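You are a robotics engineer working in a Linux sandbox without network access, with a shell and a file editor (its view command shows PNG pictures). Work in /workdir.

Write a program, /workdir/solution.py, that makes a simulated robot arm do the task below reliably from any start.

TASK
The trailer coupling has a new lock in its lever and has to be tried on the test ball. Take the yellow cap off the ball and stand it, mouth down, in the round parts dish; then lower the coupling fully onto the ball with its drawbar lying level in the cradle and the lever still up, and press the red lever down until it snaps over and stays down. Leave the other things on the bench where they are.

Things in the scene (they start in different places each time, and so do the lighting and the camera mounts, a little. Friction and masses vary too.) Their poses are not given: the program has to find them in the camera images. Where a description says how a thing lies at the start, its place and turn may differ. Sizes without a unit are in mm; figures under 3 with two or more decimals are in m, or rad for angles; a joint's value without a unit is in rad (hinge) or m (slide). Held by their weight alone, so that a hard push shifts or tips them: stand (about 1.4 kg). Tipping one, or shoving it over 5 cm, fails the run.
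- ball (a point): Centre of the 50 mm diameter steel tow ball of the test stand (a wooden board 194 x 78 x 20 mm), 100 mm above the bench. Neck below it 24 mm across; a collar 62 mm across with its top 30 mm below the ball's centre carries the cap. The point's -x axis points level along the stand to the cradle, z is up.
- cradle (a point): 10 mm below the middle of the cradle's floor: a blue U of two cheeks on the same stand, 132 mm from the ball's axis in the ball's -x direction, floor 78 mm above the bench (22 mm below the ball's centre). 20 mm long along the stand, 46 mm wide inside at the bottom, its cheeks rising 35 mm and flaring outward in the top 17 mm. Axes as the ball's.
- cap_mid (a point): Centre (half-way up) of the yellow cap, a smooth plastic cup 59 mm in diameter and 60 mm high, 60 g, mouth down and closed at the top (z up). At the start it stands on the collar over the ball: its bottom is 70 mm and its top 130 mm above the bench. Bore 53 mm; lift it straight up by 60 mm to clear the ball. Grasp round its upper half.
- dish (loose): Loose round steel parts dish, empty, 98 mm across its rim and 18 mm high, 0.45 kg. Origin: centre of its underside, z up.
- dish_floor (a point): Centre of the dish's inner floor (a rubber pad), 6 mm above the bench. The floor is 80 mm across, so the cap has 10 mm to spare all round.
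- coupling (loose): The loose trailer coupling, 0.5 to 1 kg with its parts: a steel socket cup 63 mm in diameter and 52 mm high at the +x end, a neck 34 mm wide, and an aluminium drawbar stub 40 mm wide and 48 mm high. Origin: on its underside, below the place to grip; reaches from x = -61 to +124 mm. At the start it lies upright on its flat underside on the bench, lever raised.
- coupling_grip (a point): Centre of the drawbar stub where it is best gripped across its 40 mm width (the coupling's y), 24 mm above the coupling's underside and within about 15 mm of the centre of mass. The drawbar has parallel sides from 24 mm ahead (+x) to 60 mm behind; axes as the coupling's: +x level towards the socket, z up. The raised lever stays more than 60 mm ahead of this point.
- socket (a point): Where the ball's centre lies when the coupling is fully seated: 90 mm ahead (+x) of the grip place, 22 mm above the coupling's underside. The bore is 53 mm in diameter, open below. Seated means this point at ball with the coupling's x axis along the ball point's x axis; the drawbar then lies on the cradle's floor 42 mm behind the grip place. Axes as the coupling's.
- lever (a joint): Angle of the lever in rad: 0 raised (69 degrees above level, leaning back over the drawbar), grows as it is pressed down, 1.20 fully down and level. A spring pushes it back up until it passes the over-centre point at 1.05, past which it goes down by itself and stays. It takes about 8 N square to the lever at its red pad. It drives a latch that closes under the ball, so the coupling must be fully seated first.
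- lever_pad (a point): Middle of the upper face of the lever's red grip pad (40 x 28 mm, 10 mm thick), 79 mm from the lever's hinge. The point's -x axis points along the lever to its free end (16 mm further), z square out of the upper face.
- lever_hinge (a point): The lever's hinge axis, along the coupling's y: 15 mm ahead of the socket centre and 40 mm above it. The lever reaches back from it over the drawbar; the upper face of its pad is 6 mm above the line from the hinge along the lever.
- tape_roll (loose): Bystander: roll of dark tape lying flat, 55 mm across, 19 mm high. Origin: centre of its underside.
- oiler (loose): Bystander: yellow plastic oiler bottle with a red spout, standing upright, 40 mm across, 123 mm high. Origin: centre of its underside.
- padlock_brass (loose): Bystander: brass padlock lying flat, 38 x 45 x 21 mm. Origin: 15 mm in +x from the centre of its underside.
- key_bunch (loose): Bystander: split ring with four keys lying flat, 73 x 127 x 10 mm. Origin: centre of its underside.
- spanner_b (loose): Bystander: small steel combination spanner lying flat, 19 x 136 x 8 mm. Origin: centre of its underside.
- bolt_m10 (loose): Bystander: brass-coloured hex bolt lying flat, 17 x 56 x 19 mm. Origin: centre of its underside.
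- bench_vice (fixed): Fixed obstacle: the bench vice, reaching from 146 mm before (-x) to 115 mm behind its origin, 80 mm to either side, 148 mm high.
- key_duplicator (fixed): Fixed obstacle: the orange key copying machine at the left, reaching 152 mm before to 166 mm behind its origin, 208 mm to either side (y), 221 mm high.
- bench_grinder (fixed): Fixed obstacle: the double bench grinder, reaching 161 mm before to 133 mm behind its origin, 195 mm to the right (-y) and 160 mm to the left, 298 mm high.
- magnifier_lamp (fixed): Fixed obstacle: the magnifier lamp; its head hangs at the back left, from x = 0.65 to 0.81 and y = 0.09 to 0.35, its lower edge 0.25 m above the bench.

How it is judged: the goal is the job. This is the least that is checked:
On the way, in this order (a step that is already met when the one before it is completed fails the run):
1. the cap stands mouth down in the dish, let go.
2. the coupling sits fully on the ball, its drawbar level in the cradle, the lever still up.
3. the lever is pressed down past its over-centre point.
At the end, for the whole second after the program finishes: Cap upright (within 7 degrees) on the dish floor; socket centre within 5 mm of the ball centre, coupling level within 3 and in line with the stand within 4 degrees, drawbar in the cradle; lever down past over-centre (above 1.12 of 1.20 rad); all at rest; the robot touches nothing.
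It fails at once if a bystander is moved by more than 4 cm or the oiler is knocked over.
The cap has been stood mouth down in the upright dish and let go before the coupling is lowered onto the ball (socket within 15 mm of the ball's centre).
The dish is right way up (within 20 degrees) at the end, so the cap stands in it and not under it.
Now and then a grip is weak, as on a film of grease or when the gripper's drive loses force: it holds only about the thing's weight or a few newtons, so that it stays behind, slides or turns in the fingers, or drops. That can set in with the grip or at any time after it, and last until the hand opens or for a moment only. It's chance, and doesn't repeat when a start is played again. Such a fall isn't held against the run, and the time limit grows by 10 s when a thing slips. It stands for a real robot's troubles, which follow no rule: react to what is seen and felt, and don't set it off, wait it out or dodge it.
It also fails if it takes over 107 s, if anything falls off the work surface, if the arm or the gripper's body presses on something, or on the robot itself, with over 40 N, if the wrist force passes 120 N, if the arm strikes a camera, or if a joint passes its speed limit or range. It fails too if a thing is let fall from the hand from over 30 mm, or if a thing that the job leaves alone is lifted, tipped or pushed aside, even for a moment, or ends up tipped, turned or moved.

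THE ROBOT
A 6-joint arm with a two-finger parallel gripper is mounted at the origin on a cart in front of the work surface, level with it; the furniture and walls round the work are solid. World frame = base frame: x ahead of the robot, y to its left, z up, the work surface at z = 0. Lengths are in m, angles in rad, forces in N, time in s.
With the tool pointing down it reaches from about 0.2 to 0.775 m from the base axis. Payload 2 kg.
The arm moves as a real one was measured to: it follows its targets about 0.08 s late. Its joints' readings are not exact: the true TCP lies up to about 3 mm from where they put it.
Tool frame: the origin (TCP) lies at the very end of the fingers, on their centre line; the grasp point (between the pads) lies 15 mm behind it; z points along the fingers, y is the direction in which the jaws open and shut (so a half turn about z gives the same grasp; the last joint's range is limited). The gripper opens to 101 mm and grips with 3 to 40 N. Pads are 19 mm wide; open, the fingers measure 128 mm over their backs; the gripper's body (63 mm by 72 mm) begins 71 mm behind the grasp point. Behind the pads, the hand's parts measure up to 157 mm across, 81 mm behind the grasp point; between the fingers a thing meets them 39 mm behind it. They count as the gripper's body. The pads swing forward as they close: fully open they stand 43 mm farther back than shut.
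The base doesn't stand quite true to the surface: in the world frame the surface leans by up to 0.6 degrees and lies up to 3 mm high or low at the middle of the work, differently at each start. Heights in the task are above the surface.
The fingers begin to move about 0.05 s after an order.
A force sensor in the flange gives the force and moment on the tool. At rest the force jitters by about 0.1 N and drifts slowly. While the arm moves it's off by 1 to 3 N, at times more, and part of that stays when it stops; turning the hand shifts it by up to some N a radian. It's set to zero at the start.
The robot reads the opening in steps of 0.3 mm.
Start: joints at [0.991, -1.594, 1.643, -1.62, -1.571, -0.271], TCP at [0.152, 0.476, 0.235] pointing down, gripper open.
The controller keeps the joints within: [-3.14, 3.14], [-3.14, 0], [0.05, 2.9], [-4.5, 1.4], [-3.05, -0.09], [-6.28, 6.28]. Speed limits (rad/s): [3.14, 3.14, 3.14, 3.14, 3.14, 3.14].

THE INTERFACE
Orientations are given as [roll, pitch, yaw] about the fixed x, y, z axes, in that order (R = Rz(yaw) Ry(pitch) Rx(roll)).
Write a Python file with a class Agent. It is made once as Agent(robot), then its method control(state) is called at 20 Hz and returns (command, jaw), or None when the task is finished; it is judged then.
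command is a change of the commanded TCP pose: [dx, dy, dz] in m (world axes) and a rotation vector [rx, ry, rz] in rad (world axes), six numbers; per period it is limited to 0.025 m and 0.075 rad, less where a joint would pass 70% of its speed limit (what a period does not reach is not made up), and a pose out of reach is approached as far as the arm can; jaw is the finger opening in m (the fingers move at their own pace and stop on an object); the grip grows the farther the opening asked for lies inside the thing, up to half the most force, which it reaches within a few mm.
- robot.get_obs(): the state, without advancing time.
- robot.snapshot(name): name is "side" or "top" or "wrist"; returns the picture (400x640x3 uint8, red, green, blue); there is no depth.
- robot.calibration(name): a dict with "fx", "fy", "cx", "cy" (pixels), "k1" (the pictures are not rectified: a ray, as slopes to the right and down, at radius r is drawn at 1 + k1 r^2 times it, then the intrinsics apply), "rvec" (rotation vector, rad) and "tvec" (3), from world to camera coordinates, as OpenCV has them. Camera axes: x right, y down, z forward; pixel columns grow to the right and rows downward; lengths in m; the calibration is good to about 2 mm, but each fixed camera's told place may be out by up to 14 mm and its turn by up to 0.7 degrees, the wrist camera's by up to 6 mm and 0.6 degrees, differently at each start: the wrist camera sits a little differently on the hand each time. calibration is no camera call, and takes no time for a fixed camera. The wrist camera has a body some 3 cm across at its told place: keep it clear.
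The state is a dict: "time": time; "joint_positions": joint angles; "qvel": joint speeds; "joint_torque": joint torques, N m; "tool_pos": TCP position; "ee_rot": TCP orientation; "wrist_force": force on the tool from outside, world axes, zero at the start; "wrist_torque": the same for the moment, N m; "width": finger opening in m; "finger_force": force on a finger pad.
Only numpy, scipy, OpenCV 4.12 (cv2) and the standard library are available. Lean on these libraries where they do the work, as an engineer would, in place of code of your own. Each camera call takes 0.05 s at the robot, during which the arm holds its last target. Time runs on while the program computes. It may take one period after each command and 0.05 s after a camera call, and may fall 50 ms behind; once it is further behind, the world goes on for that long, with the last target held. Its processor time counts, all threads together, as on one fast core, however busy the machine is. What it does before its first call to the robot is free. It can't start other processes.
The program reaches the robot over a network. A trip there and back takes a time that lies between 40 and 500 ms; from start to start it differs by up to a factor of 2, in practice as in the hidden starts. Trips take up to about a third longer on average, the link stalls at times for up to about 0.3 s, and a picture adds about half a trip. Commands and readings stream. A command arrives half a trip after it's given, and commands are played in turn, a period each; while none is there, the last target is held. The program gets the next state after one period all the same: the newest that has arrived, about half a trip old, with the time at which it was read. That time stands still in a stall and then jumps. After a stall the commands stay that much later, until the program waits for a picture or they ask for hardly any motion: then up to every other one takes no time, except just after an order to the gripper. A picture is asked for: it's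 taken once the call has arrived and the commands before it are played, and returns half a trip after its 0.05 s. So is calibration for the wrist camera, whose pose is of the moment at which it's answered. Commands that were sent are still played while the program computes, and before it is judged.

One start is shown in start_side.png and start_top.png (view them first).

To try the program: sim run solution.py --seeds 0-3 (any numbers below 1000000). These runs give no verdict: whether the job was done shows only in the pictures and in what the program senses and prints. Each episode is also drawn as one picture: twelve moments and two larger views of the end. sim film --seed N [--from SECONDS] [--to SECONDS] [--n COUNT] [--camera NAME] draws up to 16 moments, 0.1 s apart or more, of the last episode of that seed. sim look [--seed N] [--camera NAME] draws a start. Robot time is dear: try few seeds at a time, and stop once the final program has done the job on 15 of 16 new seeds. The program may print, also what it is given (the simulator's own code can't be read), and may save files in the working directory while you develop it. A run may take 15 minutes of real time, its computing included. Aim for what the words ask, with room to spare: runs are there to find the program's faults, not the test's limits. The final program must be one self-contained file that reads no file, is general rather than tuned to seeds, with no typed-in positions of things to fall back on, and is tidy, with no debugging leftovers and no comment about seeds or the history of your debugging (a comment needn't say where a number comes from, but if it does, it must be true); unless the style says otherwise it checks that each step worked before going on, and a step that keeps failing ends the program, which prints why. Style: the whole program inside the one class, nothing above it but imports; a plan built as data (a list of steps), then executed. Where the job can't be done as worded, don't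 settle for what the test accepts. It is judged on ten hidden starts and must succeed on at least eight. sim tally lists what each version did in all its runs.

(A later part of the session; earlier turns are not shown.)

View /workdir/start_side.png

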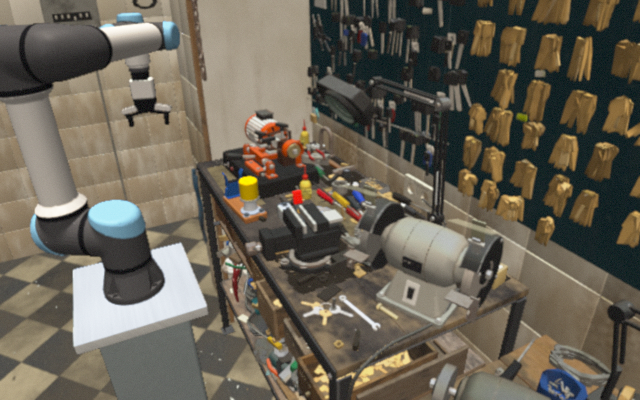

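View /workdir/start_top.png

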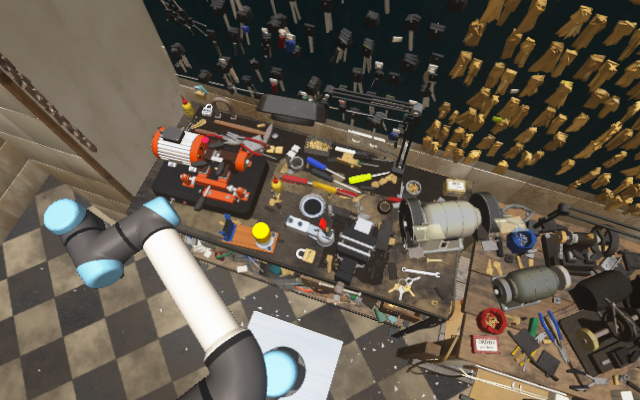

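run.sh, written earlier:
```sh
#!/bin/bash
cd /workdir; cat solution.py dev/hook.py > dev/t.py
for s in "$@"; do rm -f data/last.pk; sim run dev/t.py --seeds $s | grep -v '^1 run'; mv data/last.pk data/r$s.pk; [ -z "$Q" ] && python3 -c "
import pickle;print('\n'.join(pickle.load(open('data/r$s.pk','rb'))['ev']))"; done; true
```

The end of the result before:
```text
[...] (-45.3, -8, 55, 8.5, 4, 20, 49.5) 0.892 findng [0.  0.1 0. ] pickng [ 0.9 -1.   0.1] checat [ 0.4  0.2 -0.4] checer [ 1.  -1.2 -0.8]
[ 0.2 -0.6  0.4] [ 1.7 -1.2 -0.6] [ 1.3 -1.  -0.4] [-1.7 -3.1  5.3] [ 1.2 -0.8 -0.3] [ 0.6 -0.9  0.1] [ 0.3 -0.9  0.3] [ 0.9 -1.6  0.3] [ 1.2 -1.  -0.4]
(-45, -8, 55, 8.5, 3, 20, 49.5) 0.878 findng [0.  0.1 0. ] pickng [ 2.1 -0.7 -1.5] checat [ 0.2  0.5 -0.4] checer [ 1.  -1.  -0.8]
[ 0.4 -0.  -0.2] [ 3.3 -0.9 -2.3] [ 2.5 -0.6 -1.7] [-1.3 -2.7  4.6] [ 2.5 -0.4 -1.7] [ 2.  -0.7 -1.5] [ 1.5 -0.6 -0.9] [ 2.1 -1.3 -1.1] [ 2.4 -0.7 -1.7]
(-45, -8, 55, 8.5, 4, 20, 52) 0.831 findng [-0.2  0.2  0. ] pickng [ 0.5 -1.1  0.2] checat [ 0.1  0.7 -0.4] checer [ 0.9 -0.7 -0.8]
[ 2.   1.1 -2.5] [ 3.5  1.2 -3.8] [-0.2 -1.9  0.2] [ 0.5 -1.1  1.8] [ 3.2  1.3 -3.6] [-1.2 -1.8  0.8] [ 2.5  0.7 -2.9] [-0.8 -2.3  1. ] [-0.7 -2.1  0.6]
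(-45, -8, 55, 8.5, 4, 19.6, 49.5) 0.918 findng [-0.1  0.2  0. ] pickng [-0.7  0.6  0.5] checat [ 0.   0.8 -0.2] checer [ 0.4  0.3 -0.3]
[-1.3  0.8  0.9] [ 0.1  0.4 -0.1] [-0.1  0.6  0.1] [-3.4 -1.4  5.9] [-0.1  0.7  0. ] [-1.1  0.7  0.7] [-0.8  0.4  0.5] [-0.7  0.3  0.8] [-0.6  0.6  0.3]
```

```bash
cd /workdir; PYTHONPATH=dev python3 - <<'E'
from ed import *
rep('(-20, 20), (0, 48), 4)','(-19.7, 19.7), (0, 48), 4)')
rep('''        yield from self.check_hold(max_turn=0.5)
        yield from self.carry(self.raised(self.tool_for(goal), 0.025), speed=0.15)
''','''        yield from self.carry(self.raised(self.tool_for(goal), 0.050), speed=0.15)
''')
rep('(goal), 0.006))','(goal), 0.006), speed=0.06)')
rep('''        self.require(quality["cap"] > self.GOOD_FIT and offset < 0.009, "the cap is not standing on the dish floor")
''','''        self.require(quality["cap"] > self.GOOD_FIT and offset < 0.009, "the cap is not standing on the dish floor")
        self.require(self.cap_top_closed(view), "the cap is mouth up")
''')
rep('    def socket_error','''    def cap_top_closed(self, view):
        """Whether the cap's upper end is evenly lit, as its flat top is and its open mouth is not."""
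        disc = self.turned([(radius, 60) for radius in (8, 16, 22)]) / 1000
        shades = self.sample(view.image[..., 1], view, self.poses["cap"], disc)
        return np.percentile(shades, 10) > 0.85 * np.percentile(shades, 90)

    def socket_error''')
repl('        def redness','    def cap_top','''        return max((self.LEVER_UP, self.LEVER_DOWN),
                   key=lambda angle: self.sample(red, view, self.poses["coupling"] @ self.lever_pose(angle), pad).mean())

''')
rep('    def colour_masks','''    def sample(self, channel, view, pose, points):
        """A picture channel's values at points given in the frame of a pose."""
        return cv2.remap(channel, self.project(view, pose, points)[None].astype(np.float32), None, cv2.INTER_LINEAR)

    def colour_masks''')
rep('("place cap", self.place_cap, "find cap")','("place cap", self.place_cap, "check cap")')
save()
E
cat > dev/inj.py <<'E'

_Log=Agent
class Agent(_Log):
    "dev only: loosen the fingers at one moment of a carry, to exercise the recovery"
    def control(s,st):
        r=super().control(st)
        if r is None: return r
        if s.step==STEP and not hasattr(s,'t0'): s.t0=st['time']
        if hasattr(s,'t0') and s.grip and s.step==STEP and AT<st['time']-s.t0<AT+DUR: return r[0],s.grip.width+OPEN
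        return r
E
echo 'STEP,AT,DUR,OPEN="seat coupling",1.2,.35,.002' > dev/i1.py
X="dev/inj.py dev/i1.py" dev/run.sh 3 | sed -n '1,14p;/== seat/,$p' | cut -c1-130 | head -90
```

```text
seed 3: ran (69.33 s, 8.78 s of it while the program computed)
  peaks (forces smoothed over 0.04 s; joint_speed as a share of its limit): {'wrist_N': 12.53, 'joint_speed': 0.69}
  printed:
    30.9 s: 'seat coupling' failed: the coupling has slipped out of the fingers
    35.6 s: 'find coupling' failed: the coupling is not to be seen standing upright
    45.6 s: 'find coupling' failed: the coupling is not to be seen standing upright
    55.5 s: 'find coupling' failed: the coupling is not to be seen standing upright
    66.1 s: 'find coupling' failed: the coupling is not to be seen standing upright
    Giving up: 'find coupling' failed 4 times.
seed 3 drawn, picture: /workdir/pics/film_14_3.png
0.1 == survey
0.3   match stand 0.77 [486.0, 26.0, 0.0, 0.0, 0.0, -88.0]
0.3   match coupling 0.88 [381.0, 329.0, 0.0, 0.0, 0.0, -88.0]
0.3   match dish 0.87 [582.0, 95.0, 0.0, 0.0, 0.0, 0.0]
29.3 == seat coupling
30.9 !! FAIL the coupling has slipped out of the fingers
32.0 == find coupling
32.9   fit coupling 0.07 [419.1, 252.7, 135.7, 0.2, -0.0, -84.6] d [9.3, -0.9, 0.0, -0.0, -0.0, 2.6]
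35.6   match coupling 0.42 [648.0, 227.0, 0.0, 0.0, 0.0, 160.0]
35.6   match coupling 0.44 [585.0, 179.0, 12.5, 0.0, 0.0, 128.0]
35.6   match coupling 0.44 [300.0, -136.0, 25.0, 0.0, 0.0, 92.0]
35.6   match coupling 0.41 [573.0, 188.0, 37.5, 0.0, 0.0, 128.0]
35.6   match coupling 0.42 [567.0, 191.0, 50.0, 0.0, 0.0, 128.0]
35.6   match coupling 0.41 [615.0, 245.0, 62.5, 0.0, 0.0, 164.0]
35.6   match coupling 0.37 [609.0, 245.0, 75.0, 0.0, 0.0, 160.0]
35.6   match coupling 0.33 [432.0, 80.0, 87.5, 0.0, 0.0, -28.0]
35.6   match coupling 0.38 [594.0, 251.0, 100.0, 0.0, 0.0, 160.0]
35.6   fit coupling 0.17 [589.8, 180.1, 15.4, -6.0, 0.4, 125.2] d [-2.1, -4.4, 2.9, -6.0, 0.4, -2.8]
35.6   fit coupling 0.17 [587.2, 188.2, 17.1, -8.4, -1.9, 124.2] d [8.1, -2.7, 1.5, -2.4, -2.2, -1.2]
35.6   fit coupling 0.35 [294.9, -142.6, 16.2, -1.8, -2.9, 92.5] d [-6.4, 5.3, -8.8, -1.8, -2.9, 0.5]
35.6   fit coupling 0.35 [293.5, -141.3, 11.8, -2.1, -6.1, 91.5] d [1.1, 1.5, -4.4, -0.4, -3.2, -1.1]
35.6   fit coupling 0.11 [590.6, 171.9, 19.0, -1.4, 12.6, 123.5] d [-10.4, -0.0, 4.1, -0.3, -1.6, -4.4]
35.6   fit coupling 0.16 [586.1, 176.6, 28.7, -2.6, 11.0, 121.3] d [4.1, 0.9, 10.9, -0.7, -1.6, -2.2]
35.6   fit coupling 0.2 [292.7, -147.6, 16.4, 3.8, 23.7, 89.2] d [-8.9, 7.7, -11.1, 4.5, 9.4, -2.6]
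35.6   fit coupling 0.17 [291.5, -156.1, 10.8, 6.0, 25.2, 90.3] d [-5.5, 0.5, -8.7, 1.8, 1.5, 0.8]
35.6   fit coupling 0.15 [580.0, 179.4, 23.1, 0.3, -12.5, 127.3] d [5.9, 3.7, 9.4, 0.2, 1.8, -0.7]
35.6   fit coupling 0.16 [577.0, 186.2, 29.1, -1.2, -12.9, 124.7] d [8.4, -1.7, 4.3, -2.1, -0.4, -2.5]
35.6   fit coupling 0.38 [293.6, -145.1, 8.6, 0.3, -12.3, 91.8] d [-12.6, 6.7, -13.7, 0.2, 2.0, -0.2]
35.6   fit coupling 0.36 [275.3, -154.2, -4.5, 3.9, -11.1, 82.1] d [-11.1, 18.6, -11.1, 1.6, 0.9, -9.5]
35.6 !! FAIL the coupling is not to be seen standing upright
37.7 == find coupling
40.4   fit coupling 0.17 [275.1, -157.4, -5.1, 3.8, -11.2, 82.7] d [-3.2, -0.3, 0.0, 0.0, -0.0, 0.5]
45.6   match coupling 0.45 [468.0, 29.0, 0.0, 0.0, 0.0, 44.0]
45.6   match coupling 0.41 [447.0, 23.0, 12.5, 0.0, 0.0, 24.0]
45.6   match coupling 0.39 [432.0, 20.0, 25.0, 0.0, 0.0, 16.0]
45.6   match coupling 0.41 [408.0, 35.0, 37.5, 0.0, 0.0, -4.0]
45.6   match coupling 0.45 [462.0, -64.0, 50.0, 0.0, 0.0, 80.0]
45.6   match coupling 0.54 [453.0, -67.0, 62.5, 0.0, 0.0, 84.0]
45.6   match coupling 0.66 [444.0, -70.0, 75.0, 0.0, 0.0, 88.0]
45.6   match coupling 0.66 [435.0, -79.0, 87.5, 0.0, 0.0, 88.0]
45.6   match coupling 0.58 [426.0, -100.0, 100.0, 0.0, 0.0, 84.0]
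45.6   fit coupling 0.29 [440.7, -68.7, 76.5, 2.6, -0.8, 86.6] d [1.2, 3.3, 1.5, 2.6, -0.8, -1.4]
45.6   fit coupling 0.27 [440.4, -66.8, 77.5, 2.6, -2.4, 87.3] d [1.9, 0.5, 0.9, 0.0, -1.6, 0.8]
45.6   fit coupling 0.3 [433.7, -75.9, 94.9, -6.0, -3.2, 88.0] d [3.0, 1.5, 7.4, -6.0, -3.2, 0.0]
45.6   fit coupling 0.34 [432.6, -75.6, 98.2, -7.1, -5.0, 88.4] d [0.4, 0.7, 3.4, -1.1, -1.9, 0.2]
45.6   fit coupling 0.21 [440.2, -69.1, 77.9, -0.8, 11.5, 82.5] d [0.0, 3.9, 3.0, 0.6, -2.8, -5.4]
45.6   fit coupling 0.31 [436.6, -67.7, 90.0, -5.9, 6.7, 83.0] d [-1.5, 3.6, 12.1, -5.3, -4.8, 0.5]
45.6   fit coupling 0.15 [435.3, -74.7, 90.1, -5.7, 12.7, 84.1] d [3.5, -0.1, 3.5, -4.8, -1.6, -3.8]
45.6   fit coupling 0.3 [435.4, -69.9, 92.9, -7.2, 7.7, 82.5] d [4.1, -0.0, 3.9, -1.1, -4.8, -2.2]
45.6   fit coupling 0.28 [435.8, -73.2, 91.3, -5.1, -14.7, 91.6] d [0.6, 8.1, 16.7, -4.2, -0.4, 3.5]
45.6   fit coupling 0.26 [433.5, -73.3, 96.2, -6.3, -16.0, 92.9] d [1.2, 1.8, 4.9, -0.8, -1.4, 1.1]
45.6   fit coupling 0.25 [432.4, -81.0, 98.1, -6.5, -13.7, 91.3] d [0.7, 2.5, 10.8, -5.7, 0.6, 3.2]
45.6   fit coupling 0.28 [429.2, -82.6, 105.6, -8.6, -16.0, 92.7] d [0.3, 2.3, 7.9, -1.8, -2.4, 1.1]
45.6 !! FAIL the coupling is not to be seen standing upright
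47.6 == find coupling
50.3   fit coupling 0.1 [431.7, -74.5, 98.2, -7.5, -4.5, 93.0] d [1.1, 0.9, -0.0, -0.0, -0.0, 4.5]
55.5   match coupling 0.43 [678.0, -55.0, 0.0, 0.0, 0.0, -172.0]
55.5   match coupling 0.46 [570.0, -124.0, 12.5, 0.0, 0.0, 76.0]
55.5   match coupling 0.43 [558.0, -130.0, 25.0, 0.0, 0.0, 72.0]
55.5   match coupling 0.46 [546.0, -118.0, 37.5, 0.0, 0.0, 68.0]
55.5   match coupling 0.47 [531.0, -136.0, 50.0, 0.0, 0.0, 60.0]
55.5   match coupling 0.45 [504.0, -133.0, 62.5, 0.0, 0.0, 44.0]
55.5   match coupling 0.47 [495.0, -133.0, 75.0, 0.0, 0.0, 40.0]
55.5   match coupling 0.51 [432.0, -103.0, 87.5, 0.0, 0.0, 88.0]
55.5   match coupling 0.53 [429.0, -100.0, 100.0, 0.0, 0.0, 84.0]
55.5   fit coupling 0.25 [428.0, -100.8, 96.0, -0.9, 2.3, 84.8] d [-0.9, 0.9, -4.0, -0.9, 2.3, 0.8]
55.5   fit coupling 0.25 [430.2, -100.4, 89.3, 1.5, -1.2, 85.5] d [0.8, -2.1, -6.7, 2.5, -3.5, 0.6]
55.5   fit coupling 0.25 [430.2, -101.6, 89.3, 1.5, -1.0, 85.7] d [1.3, 1.9, 1.8, 1.5, -1.0, -2.3]
55.5   fit coupling 0.26 [430.1, -100.7, 89.4, 1.7, -1.2, 85.6] d [0.9, 0.1, 0.1, 0.1, -0.2, -0.1]
55.5   fit coupling 0.21 [429.8, -96.6, 93.2, -2.0, 9.2, 82.3] d [5.1, -0.5, -5.7, -1.6, -5.1, -1.6]
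55.5   fit coupling 0.24 [429.3, -95.1, 94.3, -1.0, 5.4, 83.2] d [1.2, 0.6, 1.3, 0.9, -3.9, 0.7]
55.5   fit coupling 0.15 [428.1, -100.4, 84.6, 4.4, 15.2, 85.1] d [3.1, 4.0, -2.2, 5.1, 0.9, -2.8]
55.5   fit coupling 0.19 [431.5, -97.8, 86.1, -0.2, 14.0, 81.3] d [2.4, -3.0, 2.4, -3.6, -1.4, -3.6]
55.5   fit coupling 0.18 [425.8, -102.2, 98.9, 2.0, -11.5, 85.7] d [-2.7, 2.9, -0.5, 2.4, 2.8, 1.7]
55.5   fit coupling 0.2 [425.6, -102.6, 98.8, 2.1, -11.1, 86.0] d [-0.4, 0.2, -0.0, 0.1, 0.3, 0.2]
55.5   fit coupling 0.19 [430.7, -103.1, 90.8, 0.3, -14.3, 86.6] d [0.7, 1.3, 3.3, -0.0, 0.0, -1.3]
55.5   fit coupling 0.17 [430.7, -103.8, 90.9, 0.1, -13.8, 86.1] d [-0.6, -0.1, 0.3, -0.4, 0.5, -0.5]
55.5 !! FAIL the coupling is not to be seen standing upright
58.1 == find coupling
60.8   fit coupling 0.25 [429.8, -104.8, 89.4, 1.7, -1.2, 85.3] d [-4.1, -0.0, 0.1, 0.0, -0.0, -0.3]
```

```bash
cd /workdir; cp data/r3.pk data/drop1.pk; python3 dev/vw.py 3 12 18
```

View /workdir/m.png

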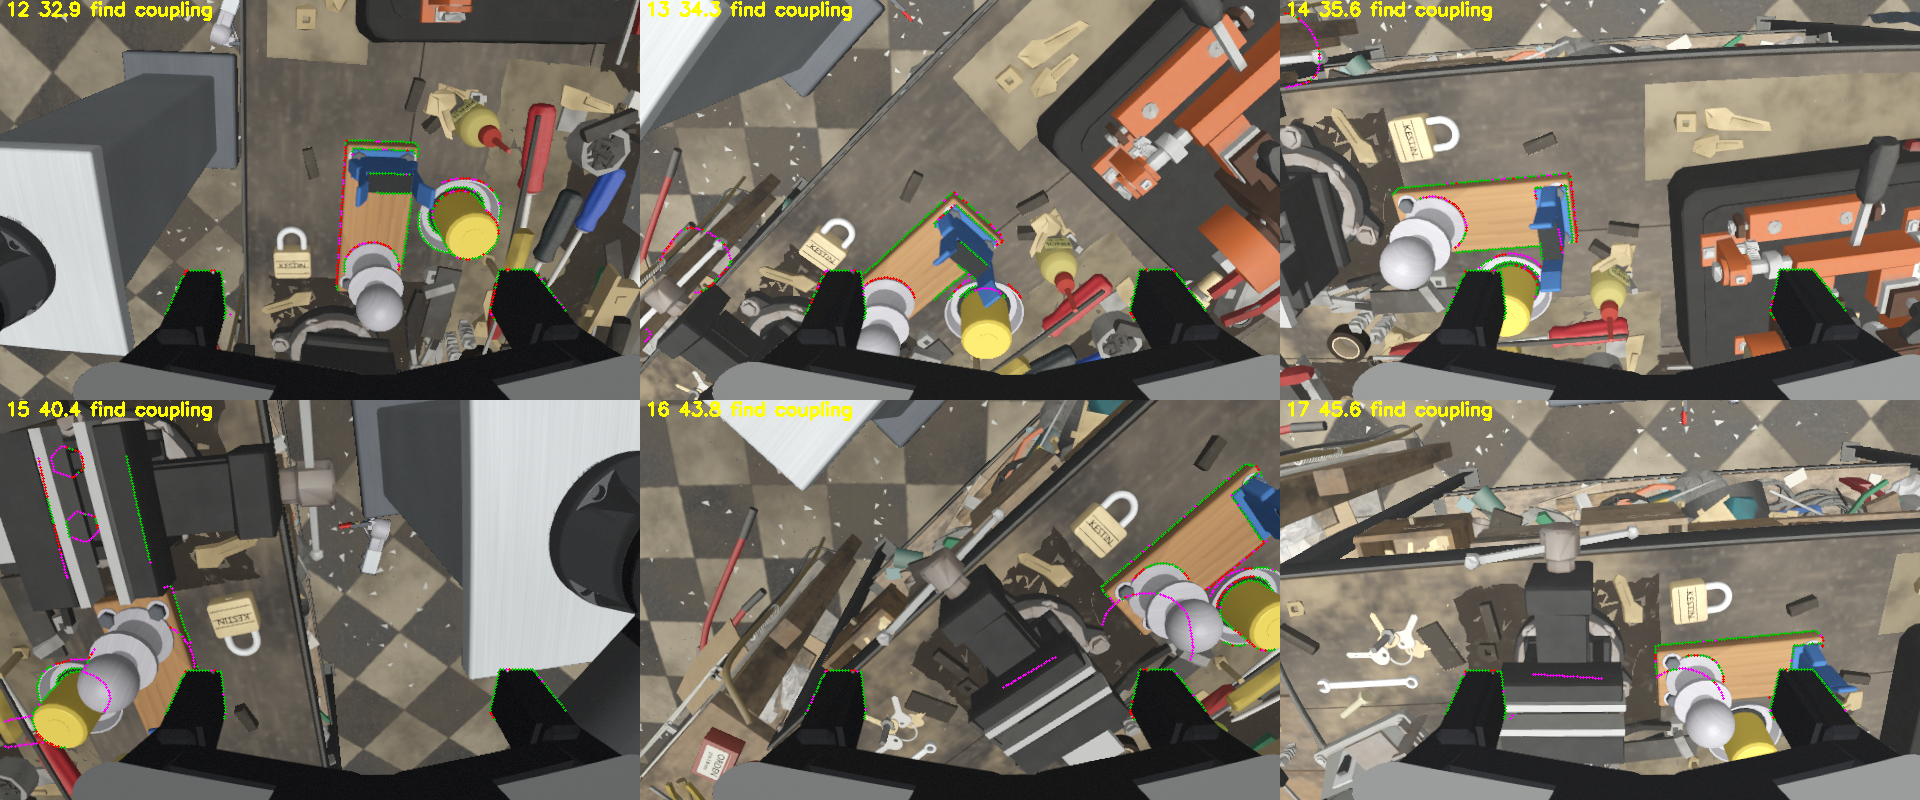

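```bash
cd /workdir; PYTHONPATH=dev python3 - <<'E'
from ed import *
repl('    def find(self','    def check_hold','''    def find(self, name, point, yaw):
        """Measure a thing where it is expected, and search for it if it is not there."""
        expected = self.poses[name]
        views = [(yield from self.look_at(point, yaw))]
        if self.fit(views, {name: self.AT_KNOWN_HEIGHT})[name] > self.SURE_FIT:
            return
        for yaw in np.radians((135, 180)):
            views.append((yield from self.look_at(np.r_[point[:2], 0.0], yaw, height=0.26)))
        found = self.search(name, views) > self.GOOD_FIT and self.tilt(self.poses[name]) < 0.5
        if not found:
            self.poses[name] = expected
        self.require(found, f"the {name} is not to be seen standing upright")

''')
repl('    def seat_coupling','        blocked =','''    def seat_coupling(self):
        seat = self.seat_pose()
        hover = self.raised(seat, self.BALL_TOP - self.CRADLE_FLOOR + 0.013)
        yield from self.carry(self.raised(self.target, max(0.0, hover[2, 3] - self.point("coupling")[2])), speed=0.18)
        yield from self.carry(self.tool_for(hover), speed=0.2)
        yield from self.check_hold(max_turn=0.26)
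        yield from self.carry(self.tool_for(hover))
''')
rep('''                yield from self.rise()
                yield from self.move(self.raised(self.refuge, self.target''','''                yield from self.rise(self.CAP_CARRY_HEIGHT + 0.015)
                yield from self.move(self.raised(self.refuge, self.target''')
save()
E
echo 'STEP,AT,DUR,OPEN="seat coupling",.7,.35,.002' > dev/i1.py
X="dev/inj.py dev/i1.py" dev/run.sh 0 | sed -n '1,12p;/== seat/,$p' | cut -c1-130 | head -70; cp data/r0.pk data/drop2.pk; python3 dev/vw.py 0 11 23; cp m.png m2.png
echo 'STEP,AT,DUR,OPEN="place cap",.7,.35,.002' > dev/i1.py
X="dev/inj.py dev/i1.py" dev/run.sh 5 | sed -n '1,12p;/== place/,$p' | cut -c1-130 | head -50;  cp data/r5.pk data/drop3.pk; python3 dev/vw.py 5 6 12
```

View /workdir/m2.png

View /workdir/m.png

```text
seed 0: ran (71.08 s, 8.38 s of it while the program computed)
  peaks (forces smoothed over 0.04 s; joint_speed as a share of its limit): {'wrist_N': 14.62, 'joint_speed': 0.53}
  printed:
    30.8 s: 'pick coupling' failed: the coupling has slipped in the fingers
    41.4 s: 'seat coupling' failed: the coupling has slipped out of the fingers
    46.7 s: 'find coupling' failed: the coupling is not to be seen standing upright
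    53.5 s: 'find coupling' failed: the coupling is not to be seen standing upright
    60.5 s: 'find coupling' failed: the coupling is not to be seen standing upright
    67.1 s: 'find coupling' failed: the coupling is not to be seen standing upright
    Giving up: 'find coupling' failed 4 times.
seed 0 drawn, picture: /workdir/pics/film_15_0.png
0.1 == survey
40.3 == seat coupling
41.4 !! FAIL the coupling has slipped out of the fingers
42.5 == find coupling
43.7   fit coupling 0.06 [477.9, 125.5, 140.1, -0.0, 0.1, -73.6] d [5.6, -0.4, -0.0, -0.0, -0.0, -2.1]
46.7   match coupling 0.54 [450.0, 104.0, 0.0, 0.0, 0.0, -72.0]
46.7   match coupling 0.56 [441.0, 122.0, 12.5, 0.0, 0.0, -72.0]
46.7   match coupling 0.55 [438.0, 122.0, 25.0, 0.0, 0.0, -72.0]
46.7   match coupling 0.53 [435.0, 122.0, 37.5, 0.0, 0.0, -72.0]
46.7   match coupling 0.51 [501.0, -154.0, 50.0, 0.0, 0.0, 44.0]
46.7   match coupling 0.49 [522.0, -160.0, 62.5, 0.0, 0.0, 72.0]
46.7   match coupling 0.5 [588.0, -25.0, 75.0, 0.0, 0.0, -128.0]
46.7   match coupling 0.54 [435.0, -100.0, 87.5, 0.0, 0.0, 88.0]
46.7   match coupling 0.54 [432.0, -91.0, 100.0, 0.0, 0.0, 88.0]
46.7   fit coupling 0.26 [438.2, 115.8, 18.2, -7.9, -8.3, -75.3] d [5.0, -4.5, 5.7, -7.9, -8.3, -3.3]
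46.7   fit coupling 0.29 [434.2, 113.1, 21.8, -15.2, -9.4, -74.7] d [2.1, -5.0, 2.7, -7.2, -1.2, 0.5]
46.7   fit coupling 0.24 [436.4, 118.5, 32.3, -1.8, -5.3, -74.7] d [2.9, -2.6, 7.3, -1.8, -5.3, -2.7]
46.7   fit coupling 0.25 [436.2, 117.8, 32.0, -2.8, -5.1, -74.7] d [0.6, -0.3, -0.4, -1.0, 0.2, 0.0]
46.7   fit coupling 0.22 [437.9, 117.2, 13.7, -10.0, 3.5, -72.3] d [3.2, -4.4, 2.0, -9.9, -10.9, -0.3]
46.7   fit coupling 0.32 [434.9, 111.9, 19.8, -14.5, -4.7, -74.7] d [3.8, -5.6, 5.5, -4.3, -7.6, -3.8]
46.7   fit coupling 0.23 [435.5, 116.2, 32.2, -4.4, 1.7, -73.5] d [2.8, -4.2, 8.1, -4.0, -12.6, -1.6]
46.7   fit coupling 0.23 [435.5, 117.4, 32.9, -3.6, -3.3, -74.3] d [-1.2, 0.3, 0.7, 0.8, -5.0, -1.1]
46.7   fit coupling 0.17 [437.0, 122.0, 19.1, -8.9, -3.2, -70.0] d [0.5, -3.8, 6.7, -8.4, 11.1, 2.1]
46.7   fit coupling 0.17 [435.6, 116.1, 26.1, -14.2, -7.7, -69.2] d [5.4, -4.3, 6.0, -5.3, -4.6, 0.1]
46.7   fit coupling 0.24 [436.3, 118.9, 32.5, -1.9, -6.2, -74.7] d [4.2, -2.6, 6.7, -2.6, 8.1, -2.7]
46.7   fit coupling 0.23 [437.0, 117.2, 30.0, -3.0, -6.8, -75.2] d [1.6, 0.3, -2.7, -1.2, -0.7, -0.5]
46.7 !! FAIL the coupling is not to be seen standing upright
48.5 == find coupling
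50.6   fit coupling 0.05 [478.2, 125.1, 140.1, -0.0, 0.1, -73.3] d [6.0, -0.2, -0.0, -0.0, -0.0, -1.8]
53.5   match coupling 0.54 [450.0, 104.0, 0.0, 0.0, 0.0, -72.0]
53.5   match coupling 0.57 [441.0, 122.0, 12.5, 0.0, 0.0, -72.0]
53.5   match coupling 0.55 [438.0, 122.0, 25.0, 0.0, 0.0, -72.0]
53.5   match coupling 0.53 [435.0, 122.0, 37.5, 0.0, 0.0, -72.0]
53.5   match coupling 0.51 [501.0, -154.0, 50.0, 0.0, 0.0, 44.0]
53.5   match coupling 0.48 [477.0, -124.0, 62.5, 0.0, 0.0, 24.0]
53.5   match coupling 0.49 [438.0, -103.0, 75.0, 0.0, 0.0, 88.0]
53.5   match coupling 0.55 [435.0, -100.0, 87.5, 0.0, 0.0, 88.0]
53.5   match coupling 0.54 [432.0, -91.0, 100.0, 0.0, 0.0, 88.0]
53.5   fit coupling 0.26 [438.4, 116.4, 18.1, -7.6, -8.1, -75.2] d [4.5, -4.2, 5.6, -7.6, -8.1, -3.2]
53.5   fit coupling 0.3 [434.3, 112.6, 21.4, -15.2, -9.2, -74.8] d [3.1, -5.2, 2.2, -7.5, -1.2, 0.2]
53.5   fit coupling 0.24 [436.4, 118.1, 32.0, -2.0, -5.3, -74.7] d [3.2, -2.7, 7.0, -2.0, -5.3, -2.7]
53.5   fit coupling 0.23 [435.6, 117.4, 32.2, -4.0, -5.3, -74.5] d [0.5, -1.1, 0.1, -2.0, 0.0, 0.2]
53.5   fit coupling 0.25 [439.0, 117.6, 11.9, -9.0, 6.9, -71.3] d [3.6, -3.3, 0.3, -9.1, -7.4, 0.7]
53.5   fit coupling 0.32 [434.7, 112.0, 19.0, -15.4, -3.4, -74.3] d [3.1, -6.9, 6.5, -6.0, -9.7, -4.6]
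53.5   fit coupling 0.24 [435.1, 116.4, 33.9, -3.9, 2.0, -73.4] d [2.1, -4.4, 9.7, -3.6, -12.3, -1.4]
53.5   fit coupling 0.24 [435.5, 117.6, 33.5, -3.3, -3.7, -74.3] d [-1.0, 0.6, -0.3, 0.6, -5.6, -1.3]
53.5   fit coupling 0.18 [438.0, 115.2, 21.4, -11.0, -10.2, -71.3] d [7.6, -5.0, 7.3, -10.8, 4.2, 0.7]
53.5   fit coupling 0.29 [434.9, 111.7, 21.8, -15.3, -12.0, -74.5] d [2.4, -4.0, -0.8, -4.8, -1.2, -3.5]
53.5   fit coupling 0.25 [436.2, 118.8, 32.5, -2.0, -6.2, -74.7] d [4.3, -2.7, 6.7, -2.7, 8.1, -2.7]
53.5   fit coupling 0.22 [435.7, 117.9, 32.7, -3.4, -5.4, -74.5] d [0.8, -0.8, 0.1, -1.4, 0.8, 0.2]
53.5 !! FAIL the coupling is not to be seen standing upright
55.7 == find coupling
57.7   fit coupling 0.04 [479.3, 124.6, 140.2, 0.0, 0.1, -71.0] d [6.8, 0.8, 0.0, 0.0, -0.0, 0.5]
60.5   match coupling 0.54 [444.0, 122.0, 0.0, 0.0, 0.0, -72.0]
60.5   match coupling 0.57 [441.0, 122.0, 12.5, 0.0, 0.0, -72.0]
60.5   match coupling 0.55 [438.0, 122.0, 25.0, 0.0, 0.0, -72.0]
60.5   match coupling 0.53 [435.0, 122.0, 37.5, 0.0, 0.0, -72.0]
60.5   match coupling 0.53 [501.0, -154.0, 50.0, 0.0, 0.0, 44.0]
60.5   match coupling 0.5 [492.0, -145.0, 62.5, 0.0, 0.0, 44.0]
seed 5: ran (61.92 s, 1.29 s of it while the program computed)
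  peaks (forces smoothed over 0.04 s; joint_speed as a share of its limit): {'wrist_N': 15.45, 'joint_speed': 0.49}
  printed:
    15.5 s: 'place cap' failed: the cap has slipped out of the fingers
    18.0 s: 'check cap' failed: the cap is not standing on the dish floor
    35.1 s: 'check cap' failed: the cap is mouth up
    47.7 s: 'check cap' failed: the cap is mouth up
    60.1 s: 'check cap' failed: the cap is mouth up
    Giving up: 'check cap' failed 4 times.
seed 5 drawn, picture: /workdir/pics/film_16_5.png
0.1 == survey
0.3   match stand 0.66 [372.0, 206.0, 0.0, 0.0, 0.0, -92.0]
14.3 == place cap
15.5 !! FAIL the cap has slipped out of the fingers
16.6 == check cap
18.0   fit cap 0.0 [461.3, 178.6, 167.9, -0.0, 0.0, -56.8] d [0.0, 0.0, 0.0, 0.0, 0.0, -0.0]
18.0   fit dish 0.69 [597.1, 134.0, -2.1, 0.1, 0.0, -1.5] d [-0.2, 0.2, -0.0, 0.0, 0.0, -1.2]
18.0 !! FAIL the cap is not standing on the dish floor
18.4 == find cap
20.8   fit cap 0.0 [461.3, 178.6, 167.9, -0.0, 0.0, -56.8] d [0.0, 0.0, 0.0, 0.0, 0.0, -0.0]
23.9   match cap 0.78 [591.0, 128.0, 0.0, 0.0, 0.0, 0.0]
23.9   match cap 0.78 [585.0, 134.0, 12.5, 0.0, 0.0, 0.0]
23.9   match cap 0.76 [579.0, 137.0, 25.0, 0.0, 0.0, 0.0]
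23.9   match cap 0.75 [576.0, 143.0, 37.5, 0.0, 0.0, 0.0]
23.9   match cap 0.71 [570.0, 146.0, 50.0, 0.0, 0.0, 0.0]
23.9   match cap 0.67 [564.0, 152.0, 62.5, 0.0, 0.0, 0.0]
23.9   match cap 0.62 [561.0, 155.0, 75.0, 0.0, 0.0, 0.0]
23.9   match cap 0.54 [555.0, 161.0, 87.5, 0.0, 0.0, 0.0]
23.9   match cap 0.52 [534.0, 161.0, 100.0, 0.0, 0.0, 0.0]
23.9   fit cap 0.97 [585.3, 132.9, 8.7, -0.4, -1.9, 2.0] d [0.3, -1.1, -3.8, -0.4, -1.9, 2.0]
23.9 == pick cap
29.6   fit cap 0.83 [585.2, 133.4, 167.0, -0.4, -0.7, 2.0] d [0.3, 0.5, -0.6, 0.0, 1.1, 0.0]
29.6 == place cap
31.3   fit cap 0.89 [596.9, 134.4, 53.7, 0.0, 2.0, 2.0] d [-0.1, 0.4, -0.1, 0.0, 2.0, 0.0]
33.9 == check cap
35.1   fit cap 0.95 [599.0, 133.9, 4.3, 0.0, 0.0, 2.0] d [1.9, -0.2, 0.4, 0.0, 0.0, 0.0]
35.1   fit dish 0.98 [597.0, 134.1, -2.2, 0.1, 0.1, -5.0] d [-0.1, 0.1, -0.1, 0.0, 0.0, -3.5]
35.1 !! FAIL the cap is mouth up
35.5 == find cap
36.5   fit cap 0.94 [598.8, 133.8, 4.6, 0.0, 0.1, 2.1] d [-0.2, -0.1, 0.4, 0.0, 0.0, 0.1]
36.5 == pick cap
41.6   fit cap 0.83 [598.0, 134.2, 172.3, 0.0, -0.7, 2.1] d [-0.5, 0.4, 4.7, 0.0, -0.9, -0.1]
41.6 == place cap
43.2   fit cap 0.97 [597.1, 134.1, 52.3, 0.0, 0.3, 2.2] d [-0.3, 0.5, 3.3, 0.0, -0.6, -0.0]
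46.7 == check cap
47.7   fit cap 0.95 [598.5, 133.6, 4.1, -0.0, 0.0, 1.9] d [1.5, -0.6, 0.4, -0.0, 0.0, -0.2]
47.7   fit dish 0.96 [597.0, 134.2, -2.3, 0.1, 0.1, -5.6] d [0.0, 0.1, -0.1, 0.0, 0.0, -0.6]
47.7 !! FAIL the cap is mouth up
48.1 == find cap
49.0   fit cap 0.91 [598.4, 133.4, 4.5, 0.0, 0.1, 2.2] d [-0.1, -0.2, 0.3, 0.0, 0.0, 0.4]
```

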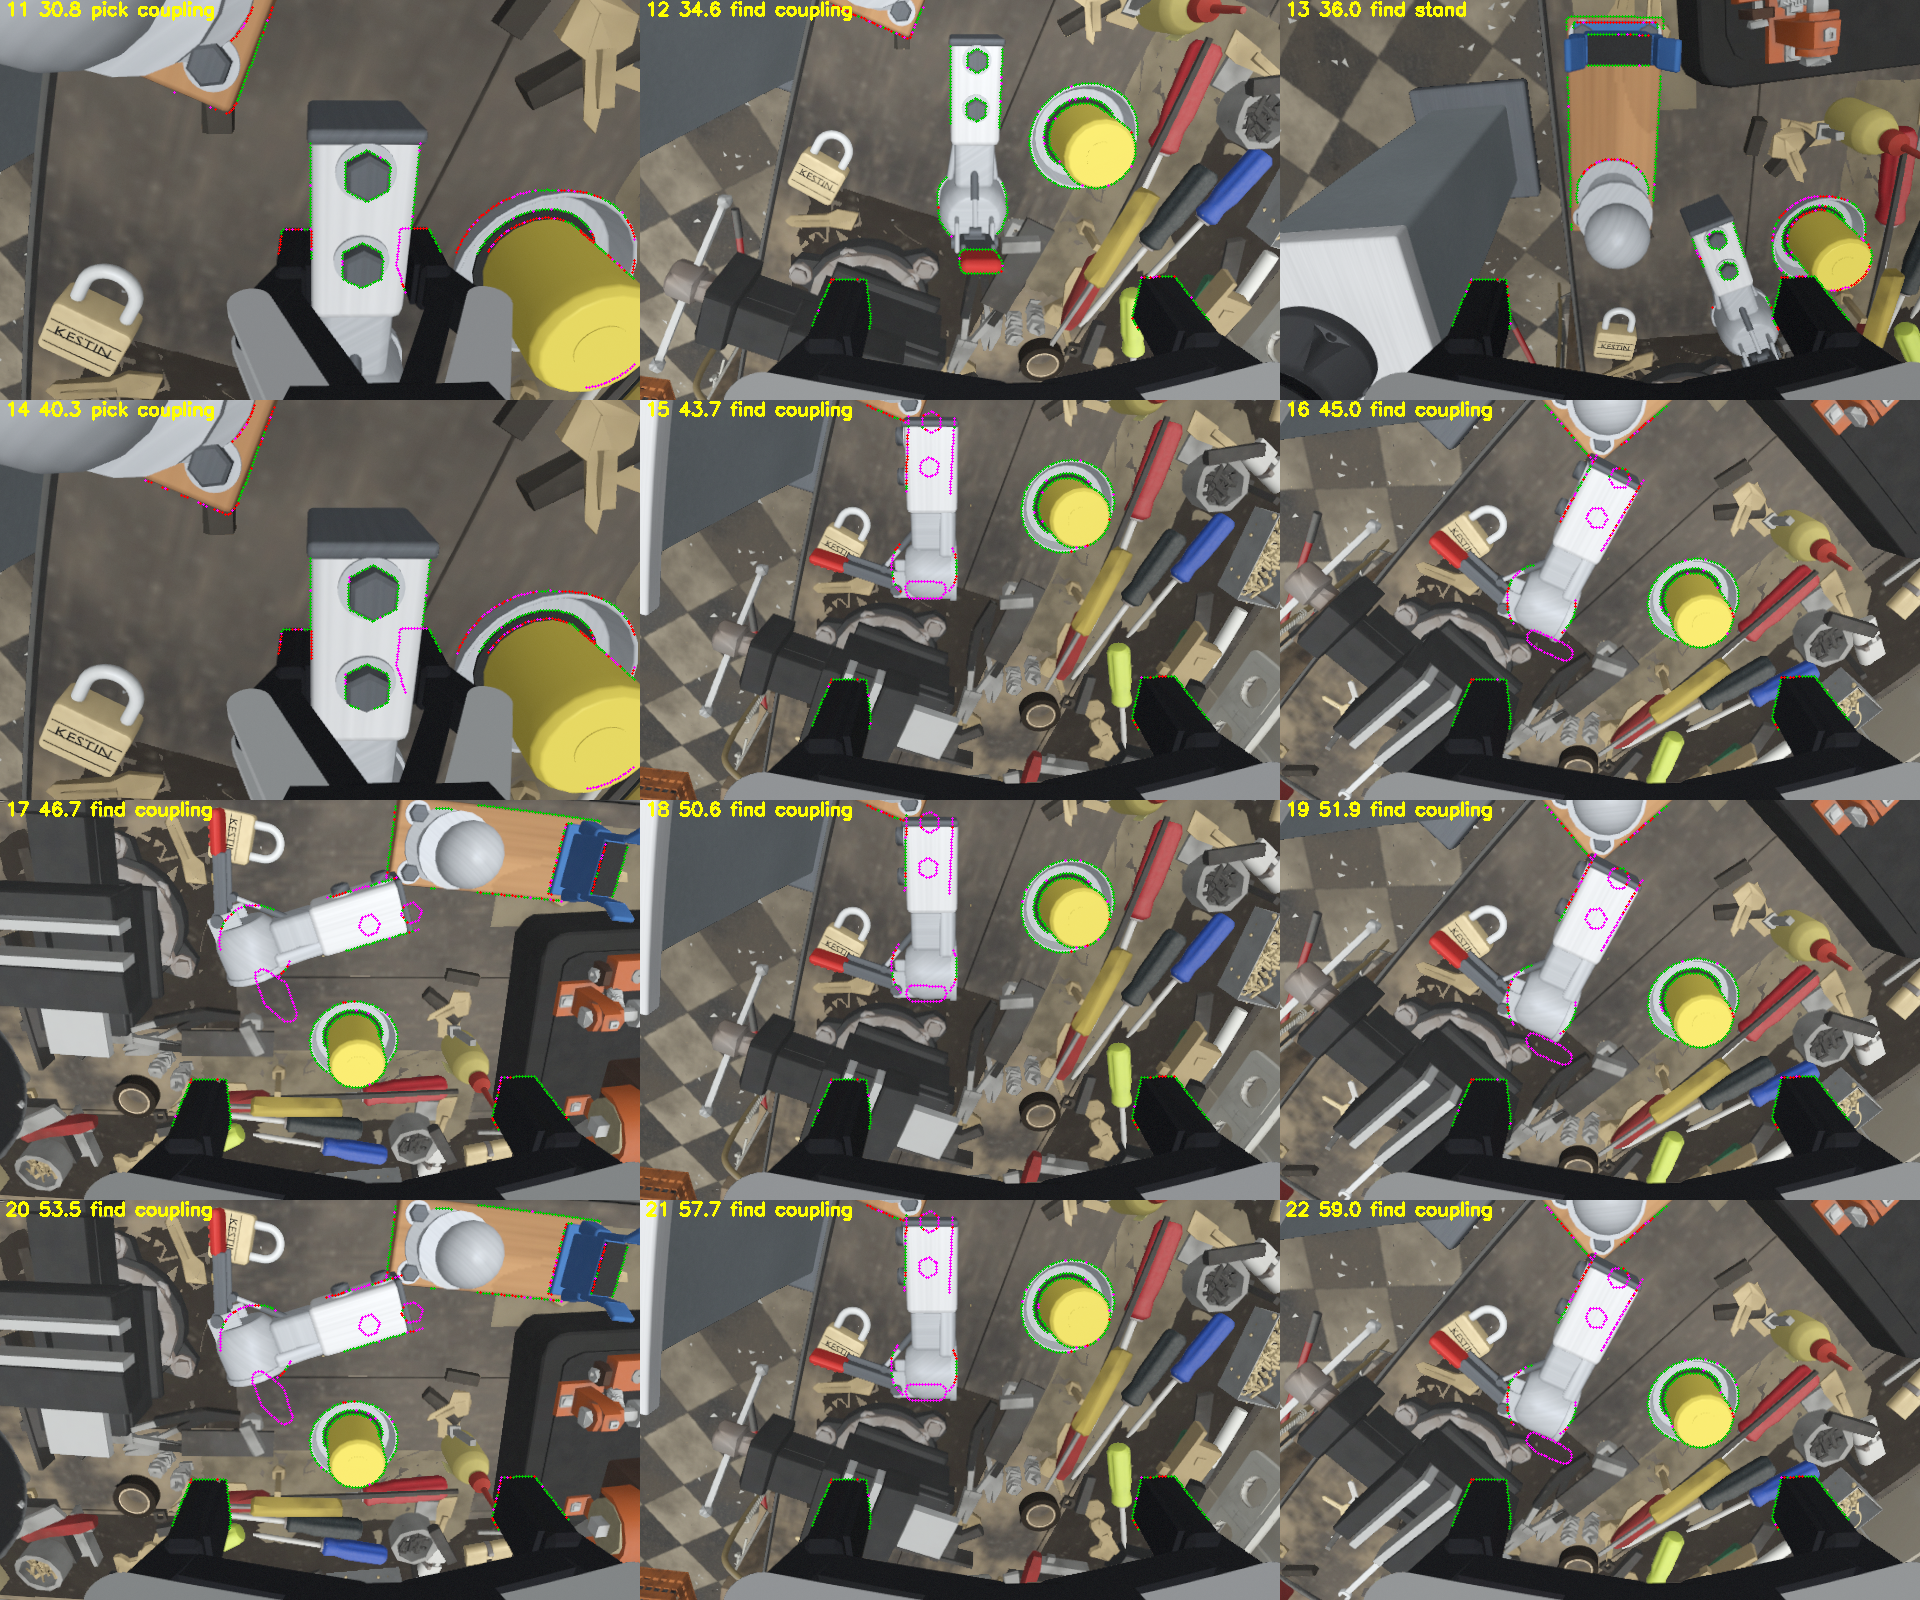

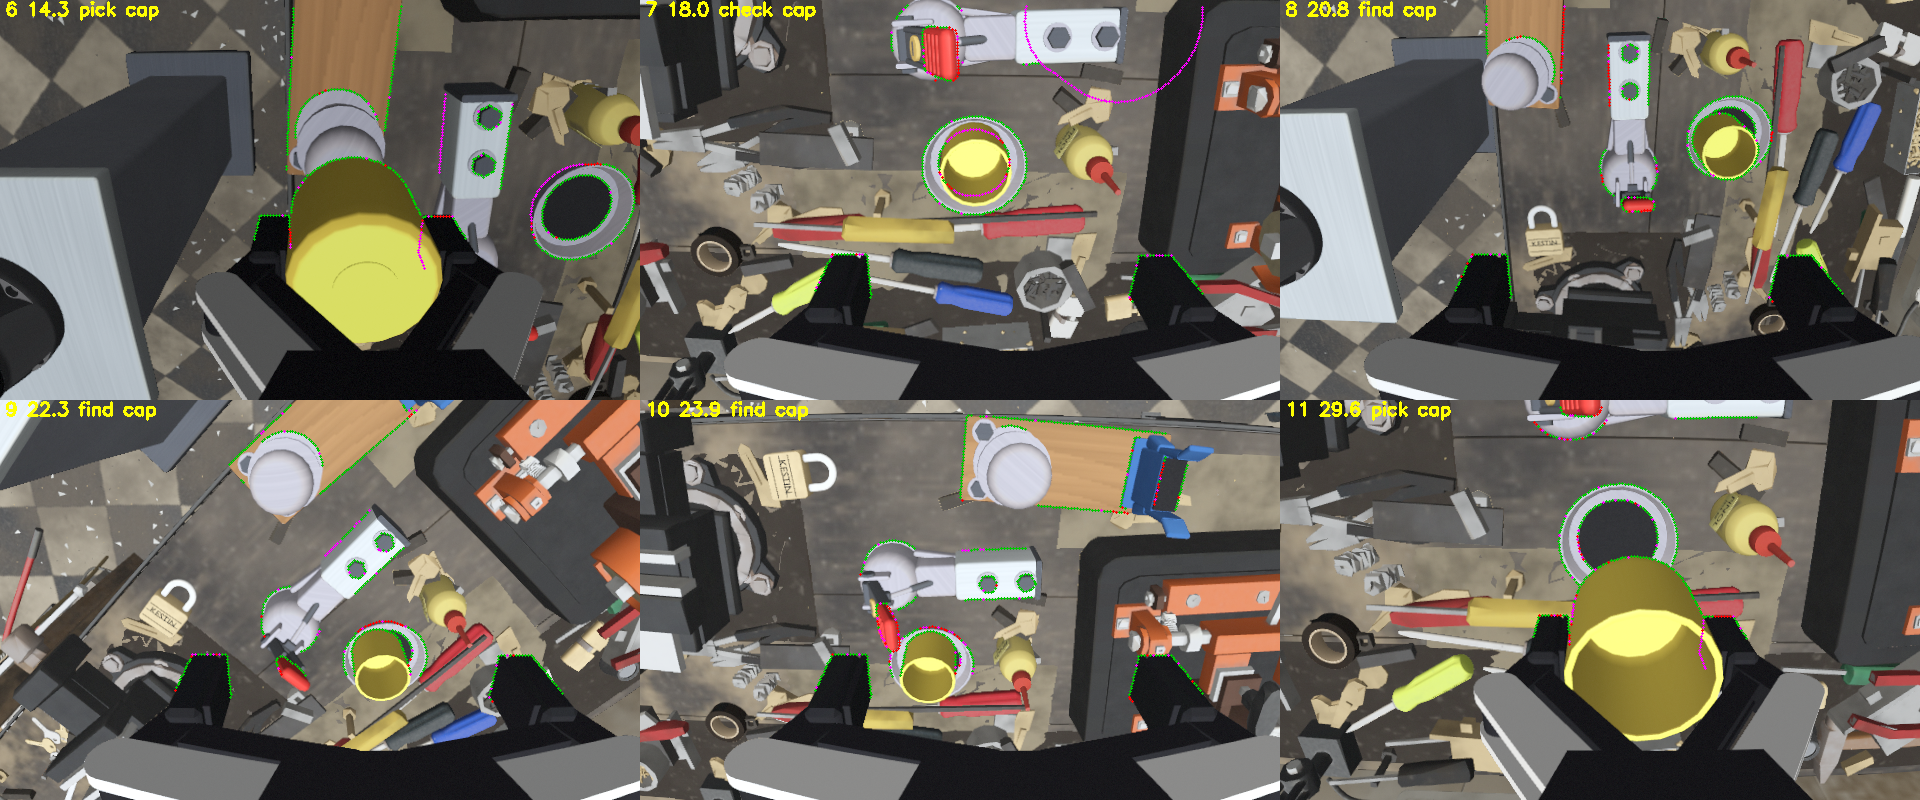

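```bash
cd /workdir; Q=1 dev/run.sh 100 101 102 103 104 105 106 107 108 109 | grep -v 'drawn\|printed'; python3 dev/sum.py $(seq 100 109)
```

```text
seed 100: ran (46.22 s, 0.53 s of it while the program computed)
  peaks (forces smoothed over 0.04 s; joint_speed as a share of its limit): {'wrist_N': 18.05, 'joint_speed': 0.55}
    Done after 44.9 s.
seed 101: ran (45.04 s, 0.78 s of it while the program computed)
  peaks (forces smoothed over 0.04 s; joint_speed as a share of its limit): {'wrist_N': 15.02, 'joint_speed': 0.53}
    Done after 43.6 s.
seed 102: ran (45.24 s, 0.77 s of it while the program computed)
  peaks (forces smoothed over 0.04 s; joint_speed as a share of its limit): {'wrist_N': 10.4, 'joint_speed': 0.55}
    Done after 43.8 s.
seed 103: ran (50.11 s, 0.8 s of it while the program computed)
  peaks (forces smoothed over 0.04 s; joint_speed as a share of its limit): {'wrist_N': 18.0, 'joint_speed': 0.52}
    Done after 48.7 s.
seed 104: ran (46.8 s, 0.76 s of it while the program computed)
  peaks (forces smoothed over 0.04 s; joint_speed as a share of its limit): {'wrist_N': 19.96, 'joint_speed': 0.51}
    Done after 45.4 s.
seed 105: ran (45.03 s, 0.81 s of it while the program computed)
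  peaks (forces smoothed over 0.04 s; joint_speed as a share of its limit): {'wrist_N': 18.92, 'joint_speed': 0.54}
    Done after 43.6 s.
seed 106: ran (46.36 s, 0.97 s of it while the program computed)
  peaks (forces smoothed over 0.04 s; joint_speed as a share of its limit): {'wrist_N': 26.35, 'joint_speed': 0.5}
    Done after 44.9 s.
seed 107: ran (46.67 s, 0.62 s of it while the program computed)
  peaks (forces smoothed over 0.04 s; joint_speed as a share of its limit): {'wrist_N': 17.36, 'joint_speed': 0.52}
    Done after 45.3 s.
seed 108: ran (46.87 s, 0.72 s of it while the program computed)
  peaks (forces smoothed over 0.04 s; joint_speed as a share of its limit): {'wrist_N': 20.23, 'joint_speed': 0.62}
    Done after 45.4 s.
seed 109: ran (44.16 s, 1.12 s of it while the program computed)
  peaks (forces smoothed over 0.04 s; joint_speed as a share of its limit): {'wrist_N': 14.2, 'joint_speed': 0.5}
    Done after 42.7 s.
100 minq {'stand': 0.76, 'coupling': 0.85, 'dish': 0.73, 'cap': 0.9} socket [0.6 0.2 1.3] rot [-0.2 -0.6  0.2] cap 1.0 F {'pick cap': 14, 'place cap': 12, 'pick coupling': 11, 'seat coupling': 26, 'press lever': 12}
101 minq {'stand': 0.75, 'coupling': 0.8, 'dish': 0.82, 'cap': 0.84} socket [ 0.7 -0.5  2. ] rot [ 0.1 -0.8  0.1] cap 0.3 F {'pick cap': 14, 'place cap': 13, 'pick coupling': 20, 'seat coupling': 21, 'press lever': 11}
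102 minq {'stand': 0.84, 'coupling': 0.85, 'dish': 0.75, 'cap': 0.9} socket [ 0.3 -0.2 -0.1] rot [ 0.3 -0.3  0.1] cap 0.4 F {'place cap': 11, 'seat coupling': 16, 'press lever': 11}
103 minq {'stand': 0.78, 'coupling': 0.89, 'dish': 0.82, 'cap': 0.88} socket [0.4 0.1 1.8] rot [ 0.1 -0.5  0.4] cap 0.2 F {'pick coupling': 11, 'seat coupling': 27, 'press lever': 11}
104 minq {'stand': 0.84, 'coupling': 0.89, 'dish': 0.62, 'cap': 0.74} socket [ 0.6  0.  -0.1] rot [-0.3 -0.4  0.1] cap 1.0 F {'place cap': 21, 'seat coupling': 27, 'press lever': 11}
105 minq {'stand': 0.85, 'coupling': 0.86, 'dish': 0.78, 'cap': 0.87} socket [0.6 0.2 0.1] rot [ 0.1 -0.6  0.1] cap 0.3 F {'place cap': 15, 'seat coupling': 25, 'press lever': 11}
106 minq {'stand': 0.88, 'coupling': 0.9, 'dish': 0.56, 'cap': 0.76} socket [0.4 0.2 1.9] rot [ 0.1 -0.1  0.5] cap 1.1 F {'pick cap': 22, 'place cap': 27, 'seat coupling': 28, 'press lever': 12}
107 minq {'stand': 0.83, 'coupling': 0.88, 'dish': 0.82, 'cap': 0.85} socket [0.4 0.3 2.1] rot [-0.2 -0.7  0.3] cap 0.4 F {'pick cap': 13, 'place cap': 14, 'seat coupling': 24, 'press lever': 11}
108 minq {'stand': 0.82, 'coupling': 0.8, 'dish': 0.92, 'cap': 0.91} socket [ 0.3 -0.6 -0.3] rot [0.4 0.  0.2] cap 0.8 F {'pick cap': 21, 'place cap': 16, 'seat coupling': 28, 'press lever': 11}
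109 minq {'stand': 0.82, 'coupling': 0.87, 'dish': 0.88, 'cap': 0.89} socket [ 0.3 -0.2  2.7] rot [ 0.1 -0.9  0.1] cap 0.2 F {'place cap': 15, 'seat coupling': 21}
```

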